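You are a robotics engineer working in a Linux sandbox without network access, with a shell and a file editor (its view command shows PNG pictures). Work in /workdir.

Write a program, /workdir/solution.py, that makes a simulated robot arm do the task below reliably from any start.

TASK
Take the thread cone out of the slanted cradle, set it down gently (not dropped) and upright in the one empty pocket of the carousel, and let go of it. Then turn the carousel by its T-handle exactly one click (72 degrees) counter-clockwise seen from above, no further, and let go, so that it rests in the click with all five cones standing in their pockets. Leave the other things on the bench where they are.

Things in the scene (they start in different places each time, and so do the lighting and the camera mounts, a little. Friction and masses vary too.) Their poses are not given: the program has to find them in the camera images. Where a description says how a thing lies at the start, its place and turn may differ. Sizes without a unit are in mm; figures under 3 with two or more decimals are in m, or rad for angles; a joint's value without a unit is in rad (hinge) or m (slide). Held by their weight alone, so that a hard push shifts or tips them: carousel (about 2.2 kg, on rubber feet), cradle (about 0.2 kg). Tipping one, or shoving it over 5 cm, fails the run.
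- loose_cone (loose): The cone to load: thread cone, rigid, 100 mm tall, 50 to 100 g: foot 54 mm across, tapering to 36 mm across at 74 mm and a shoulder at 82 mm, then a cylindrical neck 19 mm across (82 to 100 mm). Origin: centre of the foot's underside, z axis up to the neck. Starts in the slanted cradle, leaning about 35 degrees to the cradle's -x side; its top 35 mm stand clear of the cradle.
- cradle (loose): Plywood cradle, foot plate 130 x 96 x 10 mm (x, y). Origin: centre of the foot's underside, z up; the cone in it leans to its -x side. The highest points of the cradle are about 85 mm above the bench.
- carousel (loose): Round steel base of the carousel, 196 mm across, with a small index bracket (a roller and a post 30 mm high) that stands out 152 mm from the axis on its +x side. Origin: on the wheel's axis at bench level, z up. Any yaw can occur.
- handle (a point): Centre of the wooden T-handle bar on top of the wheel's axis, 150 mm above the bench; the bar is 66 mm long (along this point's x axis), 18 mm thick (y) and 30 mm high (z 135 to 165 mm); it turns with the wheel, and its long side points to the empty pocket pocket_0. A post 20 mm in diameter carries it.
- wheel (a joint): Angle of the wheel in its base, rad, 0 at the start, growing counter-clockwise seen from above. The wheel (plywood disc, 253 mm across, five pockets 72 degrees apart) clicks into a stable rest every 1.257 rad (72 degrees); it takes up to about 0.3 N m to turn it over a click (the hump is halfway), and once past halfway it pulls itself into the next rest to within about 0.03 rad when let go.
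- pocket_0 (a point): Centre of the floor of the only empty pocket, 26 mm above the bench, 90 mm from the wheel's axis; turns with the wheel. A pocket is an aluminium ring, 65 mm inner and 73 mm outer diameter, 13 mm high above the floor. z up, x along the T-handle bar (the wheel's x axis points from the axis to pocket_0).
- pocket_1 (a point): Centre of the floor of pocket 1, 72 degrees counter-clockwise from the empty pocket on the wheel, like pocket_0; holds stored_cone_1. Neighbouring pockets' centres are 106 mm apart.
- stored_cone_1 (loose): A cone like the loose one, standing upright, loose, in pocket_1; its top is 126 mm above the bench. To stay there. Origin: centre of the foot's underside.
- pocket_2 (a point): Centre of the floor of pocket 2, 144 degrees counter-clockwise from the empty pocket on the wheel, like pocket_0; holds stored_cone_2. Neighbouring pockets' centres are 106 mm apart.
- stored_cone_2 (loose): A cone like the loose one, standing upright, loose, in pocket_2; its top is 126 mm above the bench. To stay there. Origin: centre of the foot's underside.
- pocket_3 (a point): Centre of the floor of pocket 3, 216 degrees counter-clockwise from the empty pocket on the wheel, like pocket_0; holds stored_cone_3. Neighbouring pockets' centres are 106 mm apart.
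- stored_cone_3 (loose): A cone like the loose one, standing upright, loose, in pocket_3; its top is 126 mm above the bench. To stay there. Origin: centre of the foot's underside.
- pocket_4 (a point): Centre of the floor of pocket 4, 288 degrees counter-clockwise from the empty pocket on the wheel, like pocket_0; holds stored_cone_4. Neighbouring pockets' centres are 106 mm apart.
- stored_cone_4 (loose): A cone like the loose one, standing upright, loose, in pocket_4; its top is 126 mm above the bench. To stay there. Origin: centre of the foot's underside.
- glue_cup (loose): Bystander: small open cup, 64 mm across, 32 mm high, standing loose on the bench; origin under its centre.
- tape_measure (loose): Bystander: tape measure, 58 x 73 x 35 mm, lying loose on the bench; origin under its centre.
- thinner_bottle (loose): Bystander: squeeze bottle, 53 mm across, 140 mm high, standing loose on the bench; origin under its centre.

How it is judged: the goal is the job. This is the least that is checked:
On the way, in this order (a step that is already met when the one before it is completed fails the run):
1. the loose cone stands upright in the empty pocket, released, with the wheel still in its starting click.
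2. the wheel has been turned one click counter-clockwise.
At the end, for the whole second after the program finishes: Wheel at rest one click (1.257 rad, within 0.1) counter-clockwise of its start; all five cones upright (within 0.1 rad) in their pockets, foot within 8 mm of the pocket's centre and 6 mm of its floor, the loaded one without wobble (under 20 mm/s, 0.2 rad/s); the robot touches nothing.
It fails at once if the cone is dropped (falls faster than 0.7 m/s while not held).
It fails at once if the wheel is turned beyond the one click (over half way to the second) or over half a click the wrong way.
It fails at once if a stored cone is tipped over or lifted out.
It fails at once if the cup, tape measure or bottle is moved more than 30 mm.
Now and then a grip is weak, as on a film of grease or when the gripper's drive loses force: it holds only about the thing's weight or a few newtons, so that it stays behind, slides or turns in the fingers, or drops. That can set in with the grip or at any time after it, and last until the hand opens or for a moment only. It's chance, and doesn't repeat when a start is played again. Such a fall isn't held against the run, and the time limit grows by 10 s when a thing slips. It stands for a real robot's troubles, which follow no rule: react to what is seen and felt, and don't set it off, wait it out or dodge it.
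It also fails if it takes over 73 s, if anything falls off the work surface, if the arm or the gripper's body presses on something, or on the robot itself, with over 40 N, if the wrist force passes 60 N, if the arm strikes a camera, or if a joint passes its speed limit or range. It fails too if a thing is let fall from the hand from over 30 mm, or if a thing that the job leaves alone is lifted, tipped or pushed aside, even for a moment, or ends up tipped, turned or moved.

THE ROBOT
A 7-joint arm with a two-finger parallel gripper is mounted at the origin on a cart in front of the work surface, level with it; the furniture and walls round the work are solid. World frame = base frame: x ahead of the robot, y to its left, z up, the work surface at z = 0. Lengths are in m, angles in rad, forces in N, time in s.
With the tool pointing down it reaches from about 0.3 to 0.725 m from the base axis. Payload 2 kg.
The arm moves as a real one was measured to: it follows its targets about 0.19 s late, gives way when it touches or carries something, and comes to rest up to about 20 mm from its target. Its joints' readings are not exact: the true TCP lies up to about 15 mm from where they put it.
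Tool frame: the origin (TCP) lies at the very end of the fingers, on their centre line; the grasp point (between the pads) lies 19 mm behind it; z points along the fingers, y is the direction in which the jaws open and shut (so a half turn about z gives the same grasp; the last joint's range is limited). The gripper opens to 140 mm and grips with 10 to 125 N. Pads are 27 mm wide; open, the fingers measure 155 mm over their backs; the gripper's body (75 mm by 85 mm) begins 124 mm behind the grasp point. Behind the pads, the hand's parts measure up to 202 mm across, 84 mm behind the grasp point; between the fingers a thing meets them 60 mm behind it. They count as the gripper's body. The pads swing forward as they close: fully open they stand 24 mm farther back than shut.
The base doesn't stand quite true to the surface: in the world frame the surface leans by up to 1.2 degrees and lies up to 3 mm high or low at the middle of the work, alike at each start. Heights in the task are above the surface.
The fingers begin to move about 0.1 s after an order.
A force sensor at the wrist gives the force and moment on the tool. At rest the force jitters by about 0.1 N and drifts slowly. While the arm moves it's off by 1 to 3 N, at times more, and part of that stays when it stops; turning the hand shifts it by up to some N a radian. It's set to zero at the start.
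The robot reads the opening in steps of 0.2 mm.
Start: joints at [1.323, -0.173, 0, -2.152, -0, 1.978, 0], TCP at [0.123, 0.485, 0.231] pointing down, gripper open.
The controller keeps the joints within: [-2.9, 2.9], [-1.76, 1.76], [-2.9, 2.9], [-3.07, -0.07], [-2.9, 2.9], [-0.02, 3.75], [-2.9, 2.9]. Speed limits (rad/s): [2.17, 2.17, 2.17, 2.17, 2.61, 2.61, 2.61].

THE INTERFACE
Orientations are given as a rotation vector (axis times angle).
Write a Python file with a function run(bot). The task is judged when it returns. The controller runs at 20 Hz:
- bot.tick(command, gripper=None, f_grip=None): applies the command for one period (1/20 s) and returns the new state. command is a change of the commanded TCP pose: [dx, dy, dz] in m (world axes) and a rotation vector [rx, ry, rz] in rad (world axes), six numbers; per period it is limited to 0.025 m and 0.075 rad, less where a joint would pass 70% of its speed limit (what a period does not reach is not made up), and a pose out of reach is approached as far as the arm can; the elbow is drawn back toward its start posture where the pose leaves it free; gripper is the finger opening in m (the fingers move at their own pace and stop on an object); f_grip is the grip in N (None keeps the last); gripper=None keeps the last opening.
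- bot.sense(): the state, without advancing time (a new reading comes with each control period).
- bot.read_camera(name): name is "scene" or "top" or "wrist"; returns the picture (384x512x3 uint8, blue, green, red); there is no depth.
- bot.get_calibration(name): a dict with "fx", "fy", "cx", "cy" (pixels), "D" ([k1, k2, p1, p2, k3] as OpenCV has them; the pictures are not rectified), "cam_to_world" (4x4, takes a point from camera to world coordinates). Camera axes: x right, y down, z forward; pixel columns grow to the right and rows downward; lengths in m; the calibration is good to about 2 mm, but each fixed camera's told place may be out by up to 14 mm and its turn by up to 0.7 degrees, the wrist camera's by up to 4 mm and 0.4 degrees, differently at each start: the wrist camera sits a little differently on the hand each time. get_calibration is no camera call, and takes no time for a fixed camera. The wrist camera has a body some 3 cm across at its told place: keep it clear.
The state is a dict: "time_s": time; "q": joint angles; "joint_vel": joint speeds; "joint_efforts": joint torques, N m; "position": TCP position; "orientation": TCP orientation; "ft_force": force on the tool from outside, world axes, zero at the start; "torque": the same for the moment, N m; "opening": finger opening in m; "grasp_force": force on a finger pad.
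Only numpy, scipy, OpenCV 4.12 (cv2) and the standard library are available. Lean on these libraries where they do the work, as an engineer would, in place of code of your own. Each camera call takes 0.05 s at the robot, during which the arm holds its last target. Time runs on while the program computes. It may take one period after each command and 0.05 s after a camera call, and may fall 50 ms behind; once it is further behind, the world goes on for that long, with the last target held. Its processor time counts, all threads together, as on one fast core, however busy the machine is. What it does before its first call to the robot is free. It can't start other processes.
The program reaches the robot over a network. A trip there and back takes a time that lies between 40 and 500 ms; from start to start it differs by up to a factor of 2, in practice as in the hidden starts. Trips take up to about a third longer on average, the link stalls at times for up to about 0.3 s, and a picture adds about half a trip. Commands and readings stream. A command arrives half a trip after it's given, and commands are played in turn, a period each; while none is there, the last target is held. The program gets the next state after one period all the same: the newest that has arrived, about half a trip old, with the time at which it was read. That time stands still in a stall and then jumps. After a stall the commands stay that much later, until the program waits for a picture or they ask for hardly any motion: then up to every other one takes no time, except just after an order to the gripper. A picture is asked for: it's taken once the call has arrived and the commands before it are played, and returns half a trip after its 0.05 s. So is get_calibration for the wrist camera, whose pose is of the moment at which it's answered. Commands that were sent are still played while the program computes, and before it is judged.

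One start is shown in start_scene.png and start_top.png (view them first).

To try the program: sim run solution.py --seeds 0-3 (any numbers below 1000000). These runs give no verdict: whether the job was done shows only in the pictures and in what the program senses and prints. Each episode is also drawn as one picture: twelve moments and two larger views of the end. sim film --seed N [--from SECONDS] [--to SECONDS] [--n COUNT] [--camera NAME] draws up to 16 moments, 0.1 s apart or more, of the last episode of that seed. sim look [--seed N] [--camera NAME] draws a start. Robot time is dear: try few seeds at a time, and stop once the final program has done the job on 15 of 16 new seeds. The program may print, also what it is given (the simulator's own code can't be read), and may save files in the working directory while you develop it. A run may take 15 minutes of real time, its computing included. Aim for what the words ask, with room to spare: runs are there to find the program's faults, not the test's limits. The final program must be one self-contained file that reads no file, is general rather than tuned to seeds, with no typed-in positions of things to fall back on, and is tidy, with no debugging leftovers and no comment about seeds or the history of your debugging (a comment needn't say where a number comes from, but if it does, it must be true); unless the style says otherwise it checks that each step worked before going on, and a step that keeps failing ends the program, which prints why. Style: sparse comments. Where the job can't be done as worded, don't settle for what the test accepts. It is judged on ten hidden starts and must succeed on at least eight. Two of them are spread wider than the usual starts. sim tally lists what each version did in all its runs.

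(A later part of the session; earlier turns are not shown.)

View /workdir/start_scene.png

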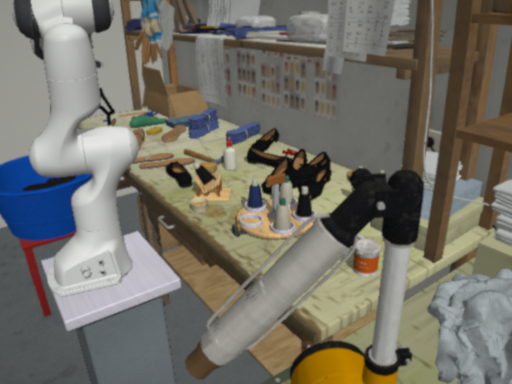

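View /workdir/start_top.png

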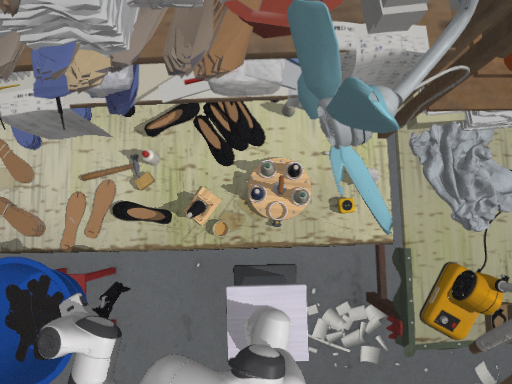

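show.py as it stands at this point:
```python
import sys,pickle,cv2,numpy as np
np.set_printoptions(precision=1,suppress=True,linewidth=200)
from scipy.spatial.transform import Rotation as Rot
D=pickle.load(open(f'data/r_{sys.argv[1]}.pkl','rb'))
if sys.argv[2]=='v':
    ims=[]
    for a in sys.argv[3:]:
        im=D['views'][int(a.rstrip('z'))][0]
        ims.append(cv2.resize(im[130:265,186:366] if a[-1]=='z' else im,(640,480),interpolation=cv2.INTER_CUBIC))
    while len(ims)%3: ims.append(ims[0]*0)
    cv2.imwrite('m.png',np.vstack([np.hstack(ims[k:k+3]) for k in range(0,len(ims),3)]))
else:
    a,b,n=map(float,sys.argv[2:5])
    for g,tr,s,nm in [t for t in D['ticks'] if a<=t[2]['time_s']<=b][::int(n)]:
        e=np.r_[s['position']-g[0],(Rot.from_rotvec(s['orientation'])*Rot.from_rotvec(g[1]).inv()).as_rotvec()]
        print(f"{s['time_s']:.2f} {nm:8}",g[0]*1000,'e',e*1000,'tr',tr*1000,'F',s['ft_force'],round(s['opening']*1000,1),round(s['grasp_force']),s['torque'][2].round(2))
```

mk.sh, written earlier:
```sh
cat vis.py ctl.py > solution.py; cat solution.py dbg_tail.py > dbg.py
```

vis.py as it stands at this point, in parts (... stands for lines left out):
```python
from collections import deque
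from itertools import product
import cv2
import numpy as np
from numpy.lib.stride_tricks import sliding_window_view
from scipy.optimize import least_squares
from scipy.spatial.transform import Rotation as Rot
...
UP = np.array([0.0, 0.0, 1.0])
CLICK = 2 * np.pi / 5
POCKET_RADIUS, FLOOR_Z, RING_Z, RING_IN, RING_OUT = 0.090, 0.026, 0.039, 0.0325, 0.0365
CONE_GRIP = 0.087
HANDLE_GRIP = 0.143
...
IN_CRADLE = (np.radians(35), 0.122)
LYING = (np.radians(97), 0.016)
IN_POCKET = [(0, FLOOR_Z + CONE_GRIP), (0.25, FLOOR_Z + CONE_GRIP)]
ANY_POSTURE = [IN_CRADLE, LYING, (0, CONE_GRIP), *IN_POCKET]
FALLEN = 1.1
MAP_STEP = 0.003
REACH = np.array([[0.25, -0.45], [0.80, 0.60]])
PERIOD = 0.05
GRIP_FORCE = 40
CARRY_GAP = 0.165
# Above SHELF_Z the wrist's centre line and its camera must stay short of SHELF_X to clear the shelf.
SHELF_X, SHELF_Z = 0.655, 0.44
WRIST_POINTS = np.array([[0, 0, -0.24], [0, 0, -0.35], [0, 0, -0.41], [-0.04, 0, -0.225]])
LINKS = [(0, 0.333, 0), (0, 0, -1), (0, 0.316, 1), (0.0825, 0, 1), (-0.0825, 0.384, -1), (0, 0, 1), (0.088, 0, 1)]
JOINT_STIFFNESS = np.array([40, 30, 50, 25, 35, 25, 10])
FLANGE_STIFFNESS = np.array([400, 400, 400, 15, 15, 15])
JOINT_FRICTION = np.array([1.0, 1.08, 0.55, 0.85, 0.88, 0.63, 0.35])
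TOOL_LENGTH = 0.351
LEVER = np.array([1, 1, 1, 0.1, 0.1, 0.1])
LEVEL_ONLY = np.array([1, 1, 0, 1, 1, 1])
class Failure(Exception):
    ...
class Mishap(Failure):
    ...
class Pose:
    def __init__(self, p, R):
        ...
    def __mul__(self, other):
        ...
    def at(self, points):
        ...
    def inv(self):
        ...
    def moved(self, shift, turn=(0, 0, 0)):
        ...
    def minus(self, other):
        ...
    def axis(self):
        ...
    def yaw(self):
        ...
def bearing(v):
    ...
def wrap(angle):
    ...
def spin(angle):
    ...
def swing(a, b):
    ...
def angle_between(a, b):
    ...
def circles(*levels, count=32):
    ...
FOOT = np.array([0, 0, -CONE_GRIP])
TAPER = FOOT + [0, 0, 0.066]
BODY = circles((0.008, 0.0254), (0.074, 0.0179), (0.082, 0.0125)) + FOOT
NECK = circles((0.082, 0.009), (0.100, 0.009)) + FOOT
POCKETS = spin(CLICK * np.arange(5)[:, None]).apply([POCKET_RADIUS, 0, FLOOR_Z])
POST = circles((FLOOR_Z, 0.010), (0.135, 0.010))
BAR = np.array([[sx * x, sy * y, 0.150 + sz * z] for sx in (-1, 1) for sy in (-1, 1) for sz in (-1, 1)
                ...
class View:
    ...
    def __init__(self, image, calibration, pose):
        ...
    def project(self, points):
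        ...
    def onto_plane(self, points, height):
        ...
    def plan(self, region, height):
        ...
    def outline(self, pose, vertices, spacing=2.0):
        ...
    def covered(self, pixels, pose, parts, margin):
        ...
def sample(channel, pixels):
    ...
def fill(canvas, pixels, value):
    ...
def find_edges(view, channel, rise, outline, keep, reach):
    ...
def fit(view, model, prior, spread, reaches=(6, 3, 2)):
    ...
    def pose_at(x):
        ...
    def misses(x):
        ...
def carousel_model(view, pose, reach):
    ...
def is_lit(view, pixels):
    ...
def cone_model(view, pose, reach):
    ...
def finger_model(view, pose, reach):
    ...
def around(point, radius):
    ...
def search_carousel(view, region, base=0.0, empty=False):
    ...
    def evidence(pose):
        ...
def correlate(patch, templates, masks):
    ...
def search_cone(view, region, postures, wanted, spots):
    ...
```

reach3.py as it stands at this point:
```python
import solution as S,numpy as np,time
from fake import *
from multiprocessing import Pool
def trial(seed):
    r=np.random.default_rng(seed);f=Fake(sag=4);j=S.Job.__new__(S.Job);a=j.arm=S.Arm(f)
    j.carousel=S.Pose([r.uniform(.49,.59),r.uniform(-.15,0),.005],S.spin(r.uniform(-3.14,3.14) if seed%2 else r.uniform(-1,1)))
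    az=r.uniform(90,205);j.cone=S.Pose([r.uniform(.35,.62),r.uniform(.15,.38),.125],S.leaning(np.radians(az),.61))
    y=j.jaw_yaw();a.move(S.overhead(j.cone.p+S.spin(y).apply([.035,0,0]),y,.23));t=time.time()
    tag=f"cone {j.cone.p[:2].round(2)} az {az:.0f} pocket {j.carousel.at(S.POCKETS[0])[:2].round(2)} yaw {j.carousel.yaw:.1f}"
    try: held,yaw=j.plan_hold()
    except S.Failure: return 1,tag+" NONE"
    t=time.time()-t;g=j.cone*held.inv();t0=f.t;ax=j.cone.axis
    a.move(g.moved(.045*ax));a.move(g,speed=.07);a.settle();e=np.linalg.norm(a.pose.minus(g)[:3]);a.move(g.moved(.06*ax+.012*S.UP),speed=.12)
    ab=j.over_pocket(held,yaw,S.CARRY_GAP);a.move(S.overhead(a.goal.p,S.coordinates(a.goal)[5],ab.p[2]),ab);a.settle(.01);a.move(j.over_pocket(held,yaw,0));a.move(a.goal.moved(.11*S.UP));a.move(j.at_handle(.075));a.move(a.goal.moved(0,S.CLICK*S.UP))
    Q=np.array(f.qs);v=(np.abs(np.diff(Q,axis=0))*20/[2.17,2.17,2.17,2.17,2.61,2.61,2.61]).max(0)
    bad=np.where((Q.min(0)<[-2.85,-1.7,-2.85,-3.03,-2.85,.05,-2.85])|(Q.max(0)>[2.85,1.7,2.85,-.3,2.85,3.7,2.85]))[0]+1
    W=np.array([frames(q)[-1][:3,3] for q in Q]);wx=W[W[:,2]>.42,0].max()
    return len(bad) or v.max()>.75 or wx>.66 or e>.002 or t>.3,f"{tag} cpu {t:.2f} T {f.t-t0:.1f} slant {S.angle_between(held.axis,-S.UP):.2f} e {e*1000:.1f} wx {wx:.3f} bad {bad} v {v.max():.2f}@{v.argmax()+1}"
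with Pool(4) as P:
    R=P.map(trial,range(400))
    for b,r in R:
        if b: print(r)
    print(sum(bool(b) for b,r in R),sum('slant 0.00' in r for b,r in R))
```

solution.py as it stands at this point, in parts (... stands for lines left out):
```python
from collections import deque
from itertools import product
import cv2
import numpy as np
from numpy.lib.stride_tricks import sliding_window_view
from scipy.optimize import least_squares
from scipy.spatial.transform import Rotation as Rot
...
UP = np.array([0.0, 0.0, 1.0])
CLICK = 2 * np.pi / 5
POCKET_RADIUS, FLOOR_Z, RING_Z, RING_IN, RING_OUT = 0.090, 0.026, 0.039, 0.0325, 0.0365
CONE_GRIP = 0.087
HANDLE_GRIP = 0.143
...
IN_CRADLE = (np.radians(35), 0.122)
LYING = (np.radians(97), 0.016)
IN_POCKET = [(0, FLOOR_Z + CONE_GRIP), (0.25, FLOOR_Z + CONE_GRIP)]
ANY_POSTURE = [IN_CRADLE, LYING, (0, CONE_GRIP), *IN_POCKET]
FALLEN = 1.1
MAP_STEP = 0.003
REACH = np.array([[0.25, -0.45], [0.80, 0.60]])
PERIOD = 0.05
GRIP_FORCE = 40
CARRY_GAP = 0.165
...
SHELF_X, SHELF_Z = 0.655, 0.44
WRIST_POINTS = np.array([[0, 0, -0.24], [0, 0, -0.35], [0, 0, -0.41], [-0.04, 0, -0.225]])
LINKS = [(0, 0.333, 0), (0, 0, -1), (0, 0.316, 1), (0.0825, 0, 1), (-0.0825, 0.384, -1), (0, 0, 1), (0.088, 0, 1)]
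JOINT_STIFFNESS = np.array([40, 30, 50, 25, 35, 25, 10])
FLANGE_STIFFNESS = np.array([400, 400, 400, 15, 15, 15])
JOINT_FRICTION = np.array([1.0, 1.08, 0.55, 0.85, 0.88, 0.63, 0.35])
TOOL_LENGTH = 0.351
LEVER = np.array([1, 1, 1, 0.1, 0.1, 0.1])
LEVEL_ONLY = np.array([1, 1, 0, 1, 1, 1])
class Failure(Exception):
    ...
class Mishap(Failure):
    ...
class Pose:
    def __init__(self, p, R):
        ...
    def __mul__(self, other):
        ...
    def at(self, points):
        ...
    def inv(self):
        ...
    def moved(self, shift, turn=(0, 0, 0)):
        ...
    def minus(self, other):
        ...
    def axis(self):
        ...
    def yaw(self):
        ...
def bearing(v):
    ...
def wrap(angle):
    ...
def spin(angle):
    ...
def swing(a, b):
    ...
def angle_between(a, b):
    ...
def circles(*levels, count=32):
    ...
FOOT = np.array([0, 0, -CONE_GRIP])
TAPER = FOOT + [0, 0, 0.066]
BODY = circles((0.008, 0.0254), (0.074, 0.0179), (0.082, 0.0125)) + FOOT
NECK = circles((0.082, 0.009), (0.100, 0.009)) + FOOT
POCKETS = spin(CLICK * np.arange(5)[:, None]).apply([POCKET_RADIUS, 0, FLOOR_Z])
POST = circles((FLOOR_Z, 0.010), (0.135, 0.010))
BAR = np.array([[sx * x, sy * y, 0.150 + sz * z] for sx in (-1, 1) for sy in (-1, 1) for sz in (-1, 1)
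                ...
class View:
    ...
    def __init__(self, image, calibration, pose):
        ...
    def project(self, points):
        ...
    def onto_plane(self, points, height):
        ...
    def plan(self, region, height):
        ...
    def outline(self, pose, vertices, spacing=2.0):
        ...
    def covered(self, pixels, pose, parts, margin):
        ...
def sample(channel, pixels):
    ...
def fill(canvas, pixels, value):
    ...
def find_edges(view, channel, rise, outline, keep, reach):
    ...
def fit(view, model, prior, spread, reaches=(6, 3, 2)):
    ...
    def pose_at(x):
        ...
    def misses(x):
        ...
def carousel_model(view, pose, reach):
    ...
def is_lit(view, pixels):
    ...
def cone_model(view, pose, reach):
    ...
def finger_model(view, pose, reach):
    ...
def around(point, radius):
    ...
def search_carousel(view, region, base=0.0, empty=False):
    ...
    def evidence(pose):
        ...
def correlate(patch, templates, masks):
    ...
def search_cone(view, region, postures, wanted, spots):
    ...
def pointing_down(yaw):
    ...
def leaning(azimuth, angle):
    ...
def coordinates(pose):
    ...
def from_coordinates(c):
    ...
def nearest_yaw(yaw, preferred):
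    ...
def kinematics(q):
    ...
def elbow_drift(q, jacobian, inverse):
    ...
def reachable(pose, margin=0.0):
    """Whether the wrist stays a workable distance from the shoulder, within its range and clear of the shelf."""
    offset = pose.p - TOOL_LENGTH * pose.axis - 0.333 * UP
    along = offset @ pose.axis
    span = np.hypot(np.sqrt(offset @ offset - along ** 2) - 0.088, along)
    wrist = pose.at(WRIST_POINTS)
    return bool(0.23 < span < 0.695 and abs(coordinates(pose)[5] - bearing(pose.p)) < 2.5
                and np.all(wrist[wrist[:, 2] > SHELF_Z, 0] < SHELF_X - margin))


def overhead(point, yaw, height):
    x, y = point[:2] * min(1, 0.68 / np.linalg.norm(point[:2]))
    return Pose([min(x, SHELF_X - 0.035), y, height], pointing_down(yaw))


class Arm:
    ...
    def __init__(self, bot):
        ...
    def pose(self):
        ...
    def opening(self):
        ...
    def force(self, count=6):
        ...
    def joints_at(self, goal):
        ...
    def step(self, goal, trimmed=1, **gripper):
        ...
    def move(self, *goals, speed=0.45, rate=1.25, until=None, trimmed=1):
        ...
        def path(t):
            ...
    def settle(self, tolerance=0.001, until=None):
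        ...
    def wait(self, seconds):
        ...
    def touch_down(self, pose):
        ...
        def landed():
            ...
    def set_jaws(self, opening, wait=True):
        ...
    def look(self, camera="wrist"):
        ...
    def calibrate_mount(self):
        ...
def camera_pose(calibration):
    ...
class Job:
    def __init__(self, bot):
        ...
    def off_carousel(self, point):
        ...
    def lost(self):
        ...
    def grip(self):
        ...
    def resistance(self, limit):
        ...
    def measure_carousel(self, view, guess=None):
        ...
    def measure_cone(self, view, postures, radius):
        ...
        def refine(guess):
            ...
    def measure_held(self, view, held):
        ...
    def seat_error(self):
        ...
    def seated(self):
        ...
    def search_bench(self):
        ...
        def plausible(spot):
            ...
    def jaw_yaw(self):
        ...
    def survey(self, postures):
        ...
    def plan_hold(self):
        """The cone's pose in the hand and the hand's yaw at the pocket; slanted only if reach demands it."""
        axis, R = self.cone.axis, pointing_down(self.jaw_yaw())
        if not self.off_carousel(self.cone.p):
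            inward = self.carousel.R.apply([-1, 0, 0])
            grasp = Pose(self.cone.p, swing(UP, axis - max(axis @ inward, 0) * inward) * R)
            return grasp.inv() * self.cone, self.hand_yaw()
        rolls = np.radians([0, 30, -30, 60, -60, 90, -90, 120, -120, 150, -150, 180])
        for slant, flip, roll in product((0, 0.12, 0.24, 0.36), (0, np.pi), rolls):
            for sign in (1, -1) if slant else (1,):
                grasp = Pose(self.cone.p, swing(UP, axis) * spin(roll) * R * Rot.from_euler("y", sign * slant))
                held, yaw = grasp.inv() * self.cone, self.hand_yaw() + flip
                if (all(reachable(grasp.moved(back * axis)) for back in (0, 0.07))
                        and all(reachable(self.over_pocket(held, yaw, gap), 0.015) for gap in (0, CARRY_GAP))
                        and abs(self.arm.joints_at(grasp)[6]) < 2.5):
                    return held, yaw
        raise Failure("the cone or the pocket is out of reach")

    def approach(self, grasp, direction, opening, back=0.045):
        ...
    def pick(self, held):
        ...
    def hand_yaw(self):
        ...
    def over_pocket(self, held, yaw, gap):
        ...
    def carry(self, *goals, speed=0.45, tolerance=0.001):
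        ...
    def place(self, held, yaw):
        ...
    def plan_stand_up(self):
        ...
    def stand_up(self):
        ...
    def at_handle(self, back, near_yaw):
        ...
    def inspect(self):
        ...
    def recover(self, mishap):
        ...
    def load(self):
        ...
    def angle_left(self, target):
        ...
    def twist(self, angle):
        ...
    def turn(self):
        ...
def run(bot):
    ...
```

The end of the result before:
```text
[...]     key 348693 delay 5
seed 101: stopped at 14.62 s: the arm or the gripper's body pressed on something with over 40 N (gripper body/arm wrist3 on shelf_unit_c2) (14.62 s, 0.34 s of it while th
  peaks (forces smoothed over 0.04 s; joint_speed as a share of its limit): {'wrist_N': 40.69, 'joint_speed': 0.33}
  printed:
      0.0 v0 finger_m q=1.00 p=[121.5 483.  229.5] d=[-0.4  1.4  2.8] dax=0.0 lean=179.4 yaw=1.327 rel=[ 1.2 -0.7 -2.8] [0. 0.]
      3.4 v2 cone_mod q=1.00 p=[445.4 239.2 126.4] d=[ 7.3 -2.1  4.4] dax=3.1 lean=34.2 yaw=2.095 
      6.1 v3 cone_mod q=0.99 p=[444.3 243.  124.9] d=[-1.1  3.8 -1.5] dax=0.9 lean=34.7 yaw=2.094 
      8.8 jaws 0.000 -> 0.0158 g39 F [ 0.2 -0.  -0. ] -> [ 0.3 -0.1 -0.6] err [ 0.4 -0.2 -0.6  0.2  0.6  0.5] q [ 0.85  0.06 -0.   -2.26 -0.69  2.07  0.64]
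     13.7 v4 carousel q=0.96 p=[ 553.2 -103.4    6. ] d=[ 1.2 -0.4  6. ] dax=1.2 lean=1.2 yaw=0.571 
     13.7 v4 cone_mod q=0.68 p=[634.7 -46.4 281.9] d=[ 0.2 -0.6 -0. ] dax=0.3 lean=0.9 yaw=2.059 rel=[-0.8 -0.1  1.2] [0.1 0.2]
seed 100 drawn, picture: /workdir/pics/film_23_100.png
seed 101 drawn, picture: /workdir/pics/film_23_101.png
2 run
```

```bash
cd /workdir; sim film --seed 101 --from 13.6 --to 14.6 --n 6 --camera top; sim film --seed 101 --from 13.6 --to 14.6 --n 6 --camera scene; ls -t data | head -3
```

View /workdir/pics/film_23_101.png

```text
picture: /workdir/pics/part_2_101.png
picture: /workdir/pics/part_3_101.png
r_348693.pkl
r_385914.pkl
r_382916.pkl
```

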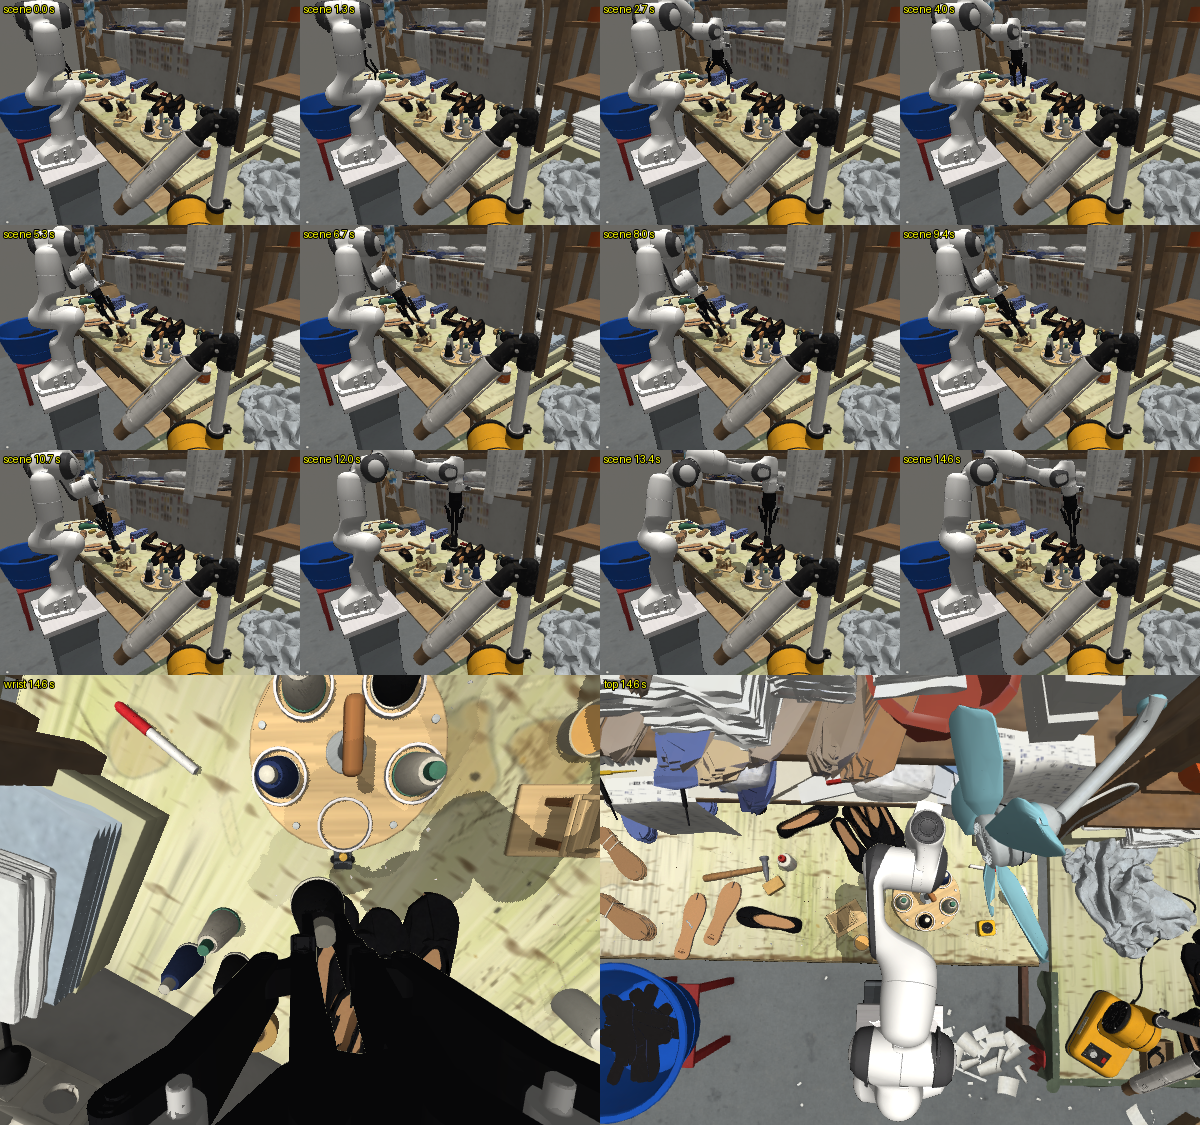

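```bash
cd /workdir; python3 - <<'E'
def rep(a,b):
    global s
    assert a in s,a
    s=s.replace(a,b)
s=open('vis.py').read()
a=s.index('# Above SHELF_Z');b=s.index('LINKS =')
s=s[:a]+'''# The shelf at the back of the bench keeps the arm out of the space beyond SHELF_X and above SHELF_Z.
SHELF_X, SHELF_Z = 0.695, 0.47
# Spheres (x, y, z, radius) in the tool frame round the wrist links, the last link's knob and the camera.
WRIST = np.array([[0, 0, -0.24, 0.045], [0, 0, -0.35, 0.05], [0, 0, -0.41, 0.05],
                  [0.044, 0.044, -0.27, 0.03], [-0.068, 0.016, -0.225, 0.022]])
'''+s[b:]
open('vis.py','w').write(s)
s=open('ctl.py').read()
rep("    wrist = pose.at(WRIST_POINTS)\n","    x, _, z = pose.at(WRIST[:, :3]).T + WRIST[:, 3]\n")
rep("np.all(wrist[wrist[:, 2] > SHELF_Z, 0] < SHELF_X - margin)","np.all(x[z > SHELF_Z] < SHELF_X - margin)")
rep("SHELF_X - 0.035","SHELF_X - 0.1");rep("gap), 0.015)","gap), 0.01)")
open('ctl.py','w').write(s)
s=open('reach3.py').read()
rep("j.at_handle(.075)","j.at_handle(.075,j.hand_yaw())")
rep("W=np.array([frames(q)[-1][:3,3] for q in Q]);wx=W[W[:,2]>.42,0].max()","W=np.vstack([S.kinematics(q)[0].at(S.WRIST[:,:3])+S.WRIST[:,3:] for q in Q]);wx=W[W[:,2]>.47,0].max()")
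rep("wx>.66","wx>.695")
rep("sum('slant 0.00' in r for b,r in R))","[sum(f'slant {x}' in r for b,r in R) for x in ('0.00','0.12','0.24','0.36')])")
open('reach3.py','w').write(s)
E
sh mk.sh; OMP_NUM_THREADS=1 python3 reach3.py
```

```text
cone [0.6  0.17] az 162 pocket [ 0.66 -0.18] yaw -0.5 cpu 0.03 T 11.9 slant 0.12 e 0.7 wx 0.697 bad [] v 0.62@5
cone [0.5  0.37] az 91 pocket [ 0.64 -0.06] yaw 0.0 cpu 0.03 T 11.9 slant 0.12 e 0.8 wx 0.690 bad [] v 0.77@4
cone [0.5  0.27] az 167 pocket [ 0.66 -0.04] yaw 0.4 cpu 0.13 T 12.8 slant 0.36 e 0.9 wx 0.677 bad [] v 0.86@1
cone [0.35 0.18] az 184 pocket [ 0.65 -0.03] yaw 0.3 NONE
cone [0.55 0.38] az 158 pocket [ 0.68 -0.02] yaw 0.2 cpu 0.10 T 12.5 slant 0.36 e 0.8 wx 0.683 bad [] v 0.80@5
cone [0.38 0.15] az 197 pocket [ 0.66 -0.05] yaw 0.5 NONE
cone [0.61 0.23] az 198 pocket [0.65 0.01] yaw 0.3 cpu 0.12 T 12.7 slant 0.24 e 0.9 wx 0.674 bad [6] v 3.43@1
cone [0.57 0.3 ] az 167 pocket [ 0.66 -0.05] yaw 0.5 cpu 0.14 T 13.0 slant 0.36 e 0.9 wx 0.680 bad [] v 1.11@5
cone [0.61 0.28] az 167 pocket [ 0.65 -0.02] yaw 0.6 cpu 0.13 T 12.1 slant 0.24 e 0.8 wx 0.690 bad [] v 0.75@5
9 [230, 92, 58, 18]
```

```bash
cd /workdir; python3 - <<'E'
s=open('ctl.py').read()
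a="and abs(self.arm.joints_at(grasp)[6]) < 2.5):"
assert a in s
s=s.replace(a,"and np.all(np.abs(self.arm.joints_at(grasp)[5:]) < [3.0, 2.5])):")
open('ctl.py','w').write(s)
E
sh mk.sh; OMP_NUM_THREADS=1 python3 reach3.py; sim run dbg.py --seeds 101 | cut -c1-170
```

```text
cone [0.6  0.17] az 162 pocket [ 0.66 -0.18] yaw -0.5 cpu 0.03 T 11.9 slant 0.12 e 0.7 wx 0.697 bad [] v 0.62@5
cone [0.5  0.37] az 91 pocket [ 0.64 -0.06] yaw 0.0 cpu 0.03 T 11.9 slant 0.12 e 0.8 wx 0.690 bad [] v 0.77@4
cone [0.55 0.26] az 201 pocket [ 0.61 -0.07] yaw -0.4 NONE
cone [0.5  0.27] az 167 pocket [ 0.66 -0.04] yaw 0.4 cpu 0.17 T 13.6 slant 0.36 e 0.9 wx 0.677 bad [] v 0.87@7
cone [0.52 0.28] az 202 pocket [ 0.63 -0.06] yaw 0.1 NONE
cone [0.35 0.18] az 184 pocket [ 0.65 -0.03] yaw 0.3 NONE
cone [0.49 0.29] az 199 pocket [0.56 0.05] yaw 0.9 cpu 0.30 T 12.2 slant 0.12 e 0.7 wx 0.678 bad [] v 0.57@4
cone [0.44 0.28] az 195 pocket [ 0.52 -0.2 ] yaw -1.3 cpu 0.31 T 13.2 slant 0.12 e 0.8 wx 0.594 bad [] v 0.54@4
cone [0.55 0.38] az 158 pocket [ 0.68 -0.02] yaw 0.2 cpu 0.15 T 12.5 slant 0.36 e 0.8 wx 0.683 bad [] v 0.80@5
cone [0.58 0.18] az 198 pocket [0.52 0.03] yaw 1.7 cpu 0.32 T 11.2 slant 0.12 e 0.7 wx 0.649 bad [] v 0.56@4
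cone [0.38 0.15] az 197 pocket [ 0.66 -0.05] yaw 0.5 NONE
cone [0.59 0.17] az 190 pocket [ 0.61 -0.01] yaw 0.4 NONE
cone [0.51 0.17] az 185 pocket [0.61 0.03] yaw 0.9 cpu 0.33 T 18.4 slant 0.12 e 1.1 wx 0.654 bad [] v 0.55@4
cone [0.57 0.17] az 181 pocket [ 0.51 -0.22] yaw -1.8 cpu 0.32 T 13.3 slant 0.12 e 0.7 wx 0.650 bad [] v 0.60@4
cone [0.61 0.23] az 198 pocket [0.65 0.01] yaw 0.3 NONE
cone [0.57 0.3 ] az 167 pocket [ 0.66 -0.05] yaw 0.5 cpu 0.23 T 14.3 slant 0.36 e 0.9 wx 0.680 bad [] v 0.90@7
cone [0.52 0.3 ] az 195 pocket [ 0.48 -0.02] yaw 1.7 cpu 0.36 T 13.2 slant 0.12 e 0.8 wx 0.574 bad [] v 0.59@4
cone [0.58 0.25] az 200 pocket [ 0.63 -0.18] yaw -0.6 cpu 0.55 T 13.4 slant 0.36 e 0.6 wx 0.648 bad [6] v 1.86@3
cone [0.57 0.34] az 200 pocket [ 0.61 -0.1 ] yaw -0.5 cpu 0.32 T 13.4 slant 0.12 e 0.6 wx 0.656 bad [] v 0.65@4
cone [0.54 0.21] az 197 pocket [ 0.6  -0.12] yaw 0.3 NONE
20 [208, 108, 58, 19]
seed 101: ran (34.87 s, 1.29 s of it while the program computed)
  peaks (forces smoothed over 0.04 s; joint_speed as a share of its limit): {'wrist_N': 7.28, 'joint_speed': 0.38}
  printed:
      0.0 v0 finger_m q=1.00 p=[121.5 483.  229.5] d=[-0.4  1.4  2.8] dax=0.0 lean=179.4 yaw=1.327 rel=[ 1.2 -0.7 -2.8] [0. 0.]
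      3.6 v2 cone_mod q=1.00 p=[445.4 239.1 126.5] d=[ 7.3 -2.2  4.5] dax=3.1 lean=34.2 yaw=2.095 
      6.4 v3 cone_mod q=1.00 p=[443.7 243.9 124.5] d=[-1.7  4.8 -1.9] dax=1.1 lean=34.9 yaw=2.094 
      8.6 jaws 0.000 -> 0.0160 g39 F [0.3 0.1 0. ] -> [-0.1  0.6  0.7] err [-0.2 -0.5 -0.1 -2.6  1.1 -1.7] q [ 0.72 -0.12  0.11 -2.52 -0.93  2.33  0.81]
     13.5 v4 carousel q=0.97 p=[ 552.5 -102.2    5.6] d=[0.5 0.8 5.6] dax=1.5 lean=1.5 yaw=0.573 
     13.5 v4 cone_mod q=0.54 p=[630.1 -46.1 275.6] d=[ 0.6  1.  -2.7] dax=1.6 lean=1.9 yaw=2.059 rel=[-0.2 -0.7  2.5] [12.2 -0.8]
     13.5 v4 cone_mod q=0.42 p=[629.2 -47.1 277.8] d=[-0.3 -0.  -0.5] dax=3.2 lean=5.9 yaw=2.063 rel=[-1.  -0.3  0.1] [19.1 -1.5]
     13.5 v4 cone_mod q=0.69 p=[630.5 -45.6 274.1] d=[ 1.   1.5 -4.2] dax=2.4 lean=6.4 yaw=2.060 rel=[ 0.  -0.9  4.1] [ 7.5 -0.1]
     16.1 v5 carousel q=0.91 p=[ 551.9 -100.8    4.9] d=[-0.6  1.4 -0.8] dax=0.2 lean=1.3 yaw=0.576 
     16.1 v5 cone_mod q=0.80 p=[624.  -54.6 153.4] d=[-0.3 -0.9  0.8] dax=0.8 lean=2.1 yaw=2.057 rel=[-0.6 -0.3  3.3] [6.8 0.2]
     19.8 v6 cone_mod q=0.73 p=[623.6 -52.5 120.1] d=[-1.2 -0.6  1.8] dax=0.6 lean=2.0 yaw=2.056 rel=[-1.7 -0.3  1.2] [6.2 0.1]
          seat [-0.3 -0.4  0.6] tilt 0.7
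     20.3 jaws 0.050 -> 0.0499 g0 F [-0.2 -0.2  0.9] -> [0.1 0.1 0.1] err [ 0.1 -0.2  1.1 -0.4 -2.3  0. ] q [-0.08  0.2  -0.03 -2.03  0.11  2.34 -0.75]
     22.2 v7 carousel q=0.94 p=[ 552.7 -102.     5.6] d=[ 0.8 -1.2  0.8] dax=0.1 lean=1.5 yaw=0.570 
     22.2 v7 cone_mod q=0.98 p=[623.7 -55.1 119.2] d=[ 0.1 -2.6 -0.9] dax=0.7 lean=2.6 yaw=2.056 
          seat [-0.7 -0.4 -1.1] tilt 1.2
     24.1 v8 carousel q=0.95 p=[ 552.1 -101.9    5.4] d=[ 0.4  1.1 -0.2] dax=1.1 lean=1.1 yaw=0.570 
     27.3 jaws 0.000 -> 0.0160 g42 F [ 0.1 -0.1 -0.1] -> [-1.3  1.1  0.6] err [-0.3  0.2  1.2 -0.6 -1.2  0.1] q [-0.16  0.05 -0.03 -2.11  0.    2.18 -0.75]
     31.3 jaws 0.050 -> 0.0499 g0 F [-3.8  1.3  1.5] -> [-0.3 -0.2 -0.1] err [-1.9  1.8  0.5  1.8  6.2 -2.7] q [-0.18  0.06  0.   -2.1   0.    2.17 -2.01]
     33.3 v9 carousel q=0.96 p=[ 551.6 -102.1    5.5] d=[0.5 0.7 0.1] dax=1.2 lean=1.2 yaw=1.824 
    Done: the cone is loaded and the wheel rests in the next click.
    key 355400 delay 5
seed 101 drawn, picture: /workdir/pics/film_24_101.png
1 run
```

```bash
cd /workdir; sed -i 's/< \[3.0, 2.5\]/< [3.3, 2.5]/' ctl.py; sh mk.sh; python3 show.py 355400 8.4 20.3 5 | cut -c1-16,50-; sim film --seed 101 --from 8.6 --to 13.4 --n 12 --camera wrist
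```

View /workdir/pics/part_4_101.png

```text
8.41 set_jaws [4.1  1.   0.7 -0.4] tr [ 4.7 -1.7  4.4  6.4 -3.9 -3.4] F [ 0.5 -0.  -0.2] 27.7 0 0.01
8.66 move     [4.6  0.9  0.7 -0.4] tr [ 4.7 -1.7  4.4  6.3 -3.9 -3.3] F [-0.   0.5  0.5] 16.0 39 0.06
8.84 move     [4-16.6   1.    0.6  -0.4] tr [ 4.4 -1.8  4.4  5.9 -4.2 -3.2] F [-0.1  0.7  0.4] 16.0 39 0.07
9.16 move     [4-35.5   5.6   1.4  -3.8] tr [ 4.4 -1.8  4.4  5.9 -4.2 -3.1] F [ 0.3  0.2 -0.9] 16.0 39 0.03
9.41 move     [4-47.    3.9   3.4  -6.5] tr [ 4.2 -1.6  4.6  5.5 -4.3 -2.8] F [ 0.3 -1.  -1.9] 16.0 39 -0.01
9.65 move     [4-28.4 -11.2 -21.9  -6.9] tr [ 3.4 -0.8  5.5  5.2 -4.6 -2. ] F [-0.1 -0.5 -0.5] 16.0 39 -0.01
9.92 move     [42  -23.5  -73.4 -140.2   -4.1] tr [ 1.7  0.5  7.5  4.4 -4.  -0.5] F [0.3 0.2 0.8] 16.0 39 0.03
10.17 move     [.8  -45.8 -150.8 -266.3   -3.9] tr [ 1.4  0.6  7.7  4.1 -2.8 -0.1] F [-0.5 -0.4 -1.7] 17.8 13 0.01
10.42 move     [.6  -55.8 -176.9 -307.7   -3.5] tr [ 1.5  0.4  8.1  5.4 -0.2  0.1] F [ 0.3  0.5 -0.9] 17.8 13 0.04
10.67 move     [.4  -43.  -164.6 -235.4    5.6] tr [1.6 0.1 8.5 6.8 3.4 0.4] F [ 0.9 -0.2 -1.2] 17.8 12 0.02
10.92 move     [.5  -15.6 -104.   -63.8   32.7] tr [1.7 0.  8.7 7.6 5.3 0.6] F [-0.1  1.3 -0.8] 17.8 12 0.03
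11.17 move     [   0.5 -58.7  55.3  55.8] tr [ 1.8 -0.1  8.8  7.8  5.8  0.6] F [-0.3  0.3  0.8] 17.8 12 0.02
11.41 move     [   4.4 -75.   82.6  63.5] tr [ 1.8 -0.1  8.8  7.9  5.8  0.5] F [-0.1  0.7  1.7] 17.8 12 0.01
11.67 move     [   3.4 -57.8  70.9  51. ] tr [ 1.9 -0.2  8.7  8.1  5.6  0.3] F [-0.8 -0.4 -0.6] 17.8 12 0.0
11.91 settle   [   2.7  -5.   51.3  23.5] tr [ 2.1 -0.4  8.7  8.1  5.2  0.1] F [-1.4 -0.8 -0.4] 17.8 12 0.0
12.16 settle   [   3.   15.2  25.3   0.7] tr [ 3.3 -1.6  8.1  5.4  0.9 -0.3] F [ 0.7 -1.   0.7] 17.8 12 -0.04
12.42 settle   [0.   9.  18.2 -5.2] tr [ 6.  -3.5  7.5  0.1 -7.4  1. ] F [ 0.6 -0.2 -0.8] 17.8 12 -0.02
12.66 settle   [0.1  8.1 14.1 -1.5] tr [  6.8  -3.6   7.5  -3.3 -14.4   2.4] F [ 0.4  0.4 -0.5] 17.8 12 0.01
12.92 settle   [0.9  3.3  5.  -1.5] tr [  6.4  -3.8   7.3  -6.  -18.3   2.9] F [ 0.2 -0.2 -0.7] 17.8 12 0.0
13.69 move     [1.3 -4.1 -7.   4.1] tr [  5.2  -3.1   7.   -6.6 -19.3   3.3] F [ 0.   0.  -0.5] 17.8 12 0.0
13.94 move     [  29.2   7.7 -22.9   4.6] tr [  4.3  -2.5   6.9  -4.8 -16.9   1.7] F [-0.2  0.5 -0.2] 17.8 12 0.0
14.19 move     [  52.9  18.7 -35.7   3.3] tr [  4.1  -2.3   6.9  -4.3 -16.1   1.2] F [0.4 0.9 0.2] 17.8 12 0.01
14.44 move     [  41.2  14.3 -27.6   1.2] tr [  4.1  -2.3   6.9  -4.1 -16.    1.1] F [ 0.8  0.3 -0.3] 17.8 12 -0.0
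14.69 settle   [6.5 -0.5 -7.2  1.5] tr [  4.1  -2.3   6.8  -4.  -15.8   1.1] F [-0.6 -0.  -1.2] 17.8 12 0.0
14.94 settle   [3.  -3.8 -2.2  2.2] tr [  4.2  -2.2   7.3  -3.1 -15.2   0.6] F [ 0.4  0.3 -0.3] 17.8 12 -0.0
15.19 settle   [1.9 -2.2 -3.6  2.3] tr [  4.1  -2.    8.5  -1.8 -14.2  -0.3] F [ 0.2  0.2 -0.7] 17.8 12 0.0
15.43 settle   [2.   0.4 -5.   2. ] tr [  3.6  -1.9   8.6  -1.3 -12.5  -1.2] F [ 0.2 -0.  -0.8] 17.8 12 0.0
15.69 settle   [3.2  1.3 -3.9  1.2] tr [  3.3  -2.    7.5  -1.7 -10.6  -1.8] F [ 0.3  0.1 -0.9] 17.8 12 0.0
15.94 settle   [3.   0.4 -3.   0.4] tr [ 3.1 -2.1  6.2 -2.1 -9.2 -2.2] F [ 0.  -0.1 -0.5] 17.8 12 0.0
16.42 move     [0.3 10.6 -6.8  0.2] tr [ 3.3 -2.   5.7 -2.1 -9.1 -2.1] F [ 0.2  0.1 -0.3] 17.8 12 -0.0
16.67 settle   [5.1  3.5 -3.1 -0.4] tr [ 3.4 -1.9  5.6 -1.5 -9.5 -1.9] F [-0.2  0.2 -0.8] 17.8 12 0.0
16.92 settle   [1.3  0.3  1.3  0.2] tr [ 3.9 -2.1  5.6 -1.5 -9.7 -1.8] F [ 0.2  0.2 -0.9] 17.8 12 -0.0
17.18 settle   [1.2  0.4  0.2 -0.6] tr [  4.2  -2.3   6.1  -1.6 -10.1  -1.7] F [ 0.1 -0.1 -0.4] 17.8 12 0.01
17.43 settle   [0.3  0.3 -2.8 -0.1] tr [ 4.3 -2.2  6.4 -1.7 -9.7 -1.6] F [-0.   0.1 -0.7] 17.8 12 0.01
17.68 move     [2.2  0.7 -2.1  0.4] tr [ 3.9 -2.1  6.3 -1.9 -8.4 -1.6] F [ 0.5  0.1 -0.6] 17.8 12 0.01
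17.93 move     [6.6  0.5 -0.7  0.1] tr [ 3.6 -2.1  6.3 -2.1 -7.7 -1.7] F [-0.1  0.1 -0.3] 17.8 12 0.01
18.18 move     [8.6  0.3  0.9 -0.5] tr [ 3.6 -2.1  6.3 -2.3 -7.7 -1.7] F [-0.   0.4 -0.3] 17.8 12 0.0
18.43 move     [7.8  0.1  1.3 -1. ] tr [ 3.8 -2.1  6.3 -2.3 -8.1 -1.5] F [ 0.2  0.3 -0.1] 17.8 12 0.01
18.66 move     [5.3 -0.   1.3 -1.6] tr [ 4.  -2.1  6.3 -2.3 -8.5 -1.1] F [-0.  -0.3 -0.4] 17.8 12 0.0
18.92 move     [4.2  0.2 -0.6 -2. ] tr [ 4.1 -2.   6.3 -2.3 -8.8 -0.4] F [-0.4 -0.1  1.4] 17.8 13 0.01
19.17 move     [6.5  0.6 -1.7 -2. ] tr [ 4.1 -1.9  6.3 -2.5 -8.3  0.4] F [-0.5 -0.2  1.5] 17.8 13 0.0
19.42 wait     [1.1  0.3 -2.4 -1.2] tr [ 4.  -1.9  6.3 -2.6 -8.2  0.5] F [-0.6 -0.2  1.1] 17.8 13 -0.0
19.86 set_jaws [1.1 -0.4 -2.2  0.1] tr [ 4.  -1.9  6.3 -2.6 -8.2  0.5] F [-0.1 -0.2  0.5] 17.8 13 0.0
20.10 set_jaws [1.1 -0.2 -2.3  0.5] tr [ 4.  -1.9  6.3 -2.6 -8.2  0.5] F [0.2 0.1 0.2] 49.6 0 -0.0
picture: /workdir/pics/part_4_101.png
```

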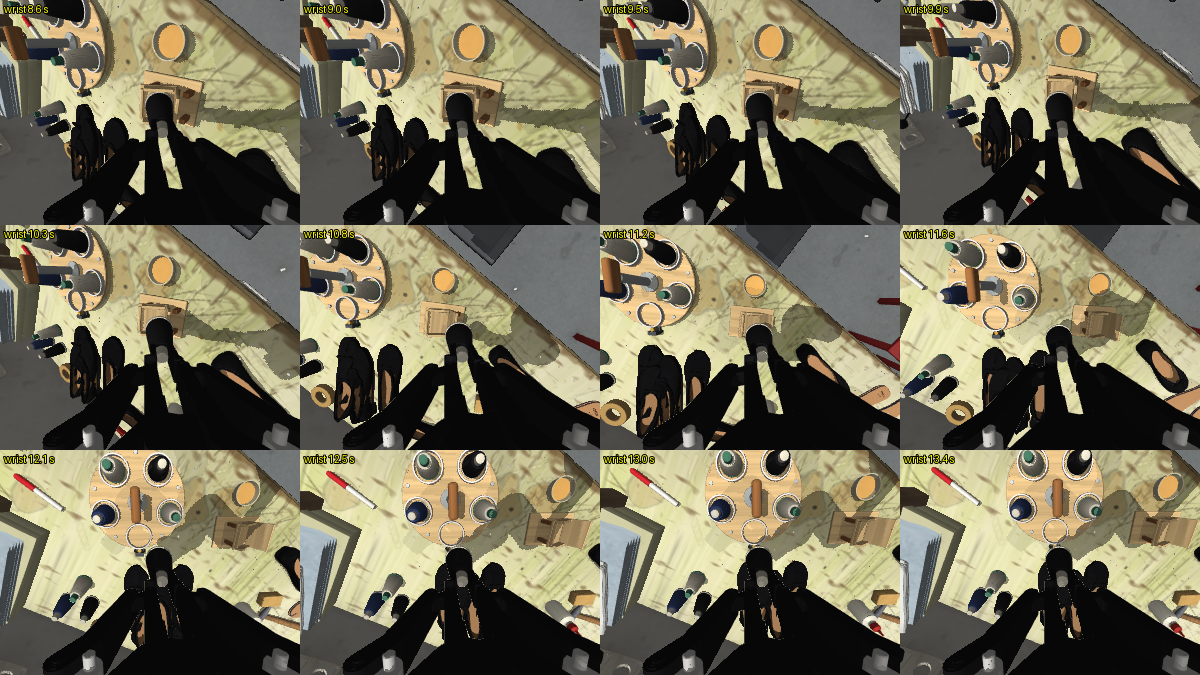

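```bash
cd /workdir; awk 'length>120' solution.py; md5sum solution.py; sim run solution.py --seeds 200-207
```

```text
9994a9b68d82a05f885d123f3d06f68f  solution.py
seed 200: ran (35.72 s, 0.86 s of it while the program computed)
  peaks (forces smoothed over 0.04 s; joint_speed as a share of its limit): {'wrist_N': 3.44, 'joint_speed': 0.5}
  printed:
    Done: the cone is loaded and the wheel rests in the next click.
seed 201: ran (33.22 s, 0.81 s of it while the program computed)
  peaks (forces smoothed over 0.04 s; joint_speed as a share of its limit): {'wrist_N': 7.44, 'joint_speed': 0.57}
  printed:
    Done: the cone is loaded and the wheel rests in the next click.
seed 202: ran (33.98 s, 0.97 s of it while the program computed)
  peaks (forces smoothed over 0.04 s; joint_speed as a share of its limit): {'wrist_N': 6.69, 'joint_speed': 0.39}
  printed:
    Done: the cone is loaded and the wheel rests in the next click.
seed 203: ran (34.7 s, 0.75 s of it while the program computed)
  peaks (forces smoothed over 0.04 s; joint_speed as a share of its limit): {'wrist_N': 7.0, 'joint_speed': 0.41}
  printed:
    Done: the cone is loaded and the wheel rests in the next click.
seed 204: ran (35.19 s, 1.43 s of it while the program computed)
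  peaks (forces smoothed over 0.04 s; joint_speed as a share of its limit): {'wrist_N': 5.19, 'joint_speed': 0.43}
  printed:
    Done: the cone is loaded and the wheel rests in the next click.
seed 205: ran (38.38 s, 1.1 s of it while the program computed)
  peaks (forces smoothed over 0.04 s; joint_speed as a share of its limit): {'wrist_N': 7.59, 'joint_speed': 0.36}
  printed:
    Done: the cone is loaded and the wheel rests in the next click.
seed 206: ran (36.52 s, 0.78 s of it while the program computed)
  peaks (forces smoothed over 0.04 s; joint_speed as a share of its limit): {'wrist_N': 6.64, 'joint_speed': 0.5}
  printed:
    Done: the cone is loaded and the wheel rests in the next click.
seed 207: ran (43.29 s, 0.83 s of it while the program computed)
  peaks (forces smoothed over 0.04 s; joint_speed as a share of its limit): {'wrist_N': 7.78, 'joint_speed': 0.41}
  printed:
    Recovering: the cone stayed behind.
    Done: the cone is loaded and the wheel rests in the next click.
seed 200 drawn, picture: /workdir/pics/film_32_200.png
seed 201 drawn, picture: /workdir/pics/film_32_201.png
seed 202 drawn, picture: /workdir/pics/film_32_202.png
seed 203 drawn, picture: /workdir/pics/film_32_203.png
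seed 204 drawn, picture: /workdir/pics/film_32_204.png
seed 205 drawn, picture: /workdir/pics/film_32_205.png
seed 206 drawn, picture: /workdir/pics/film_32_206.png
seed 207 drawn, picture: /workdir/pics/film_32_207.png
8 run
```

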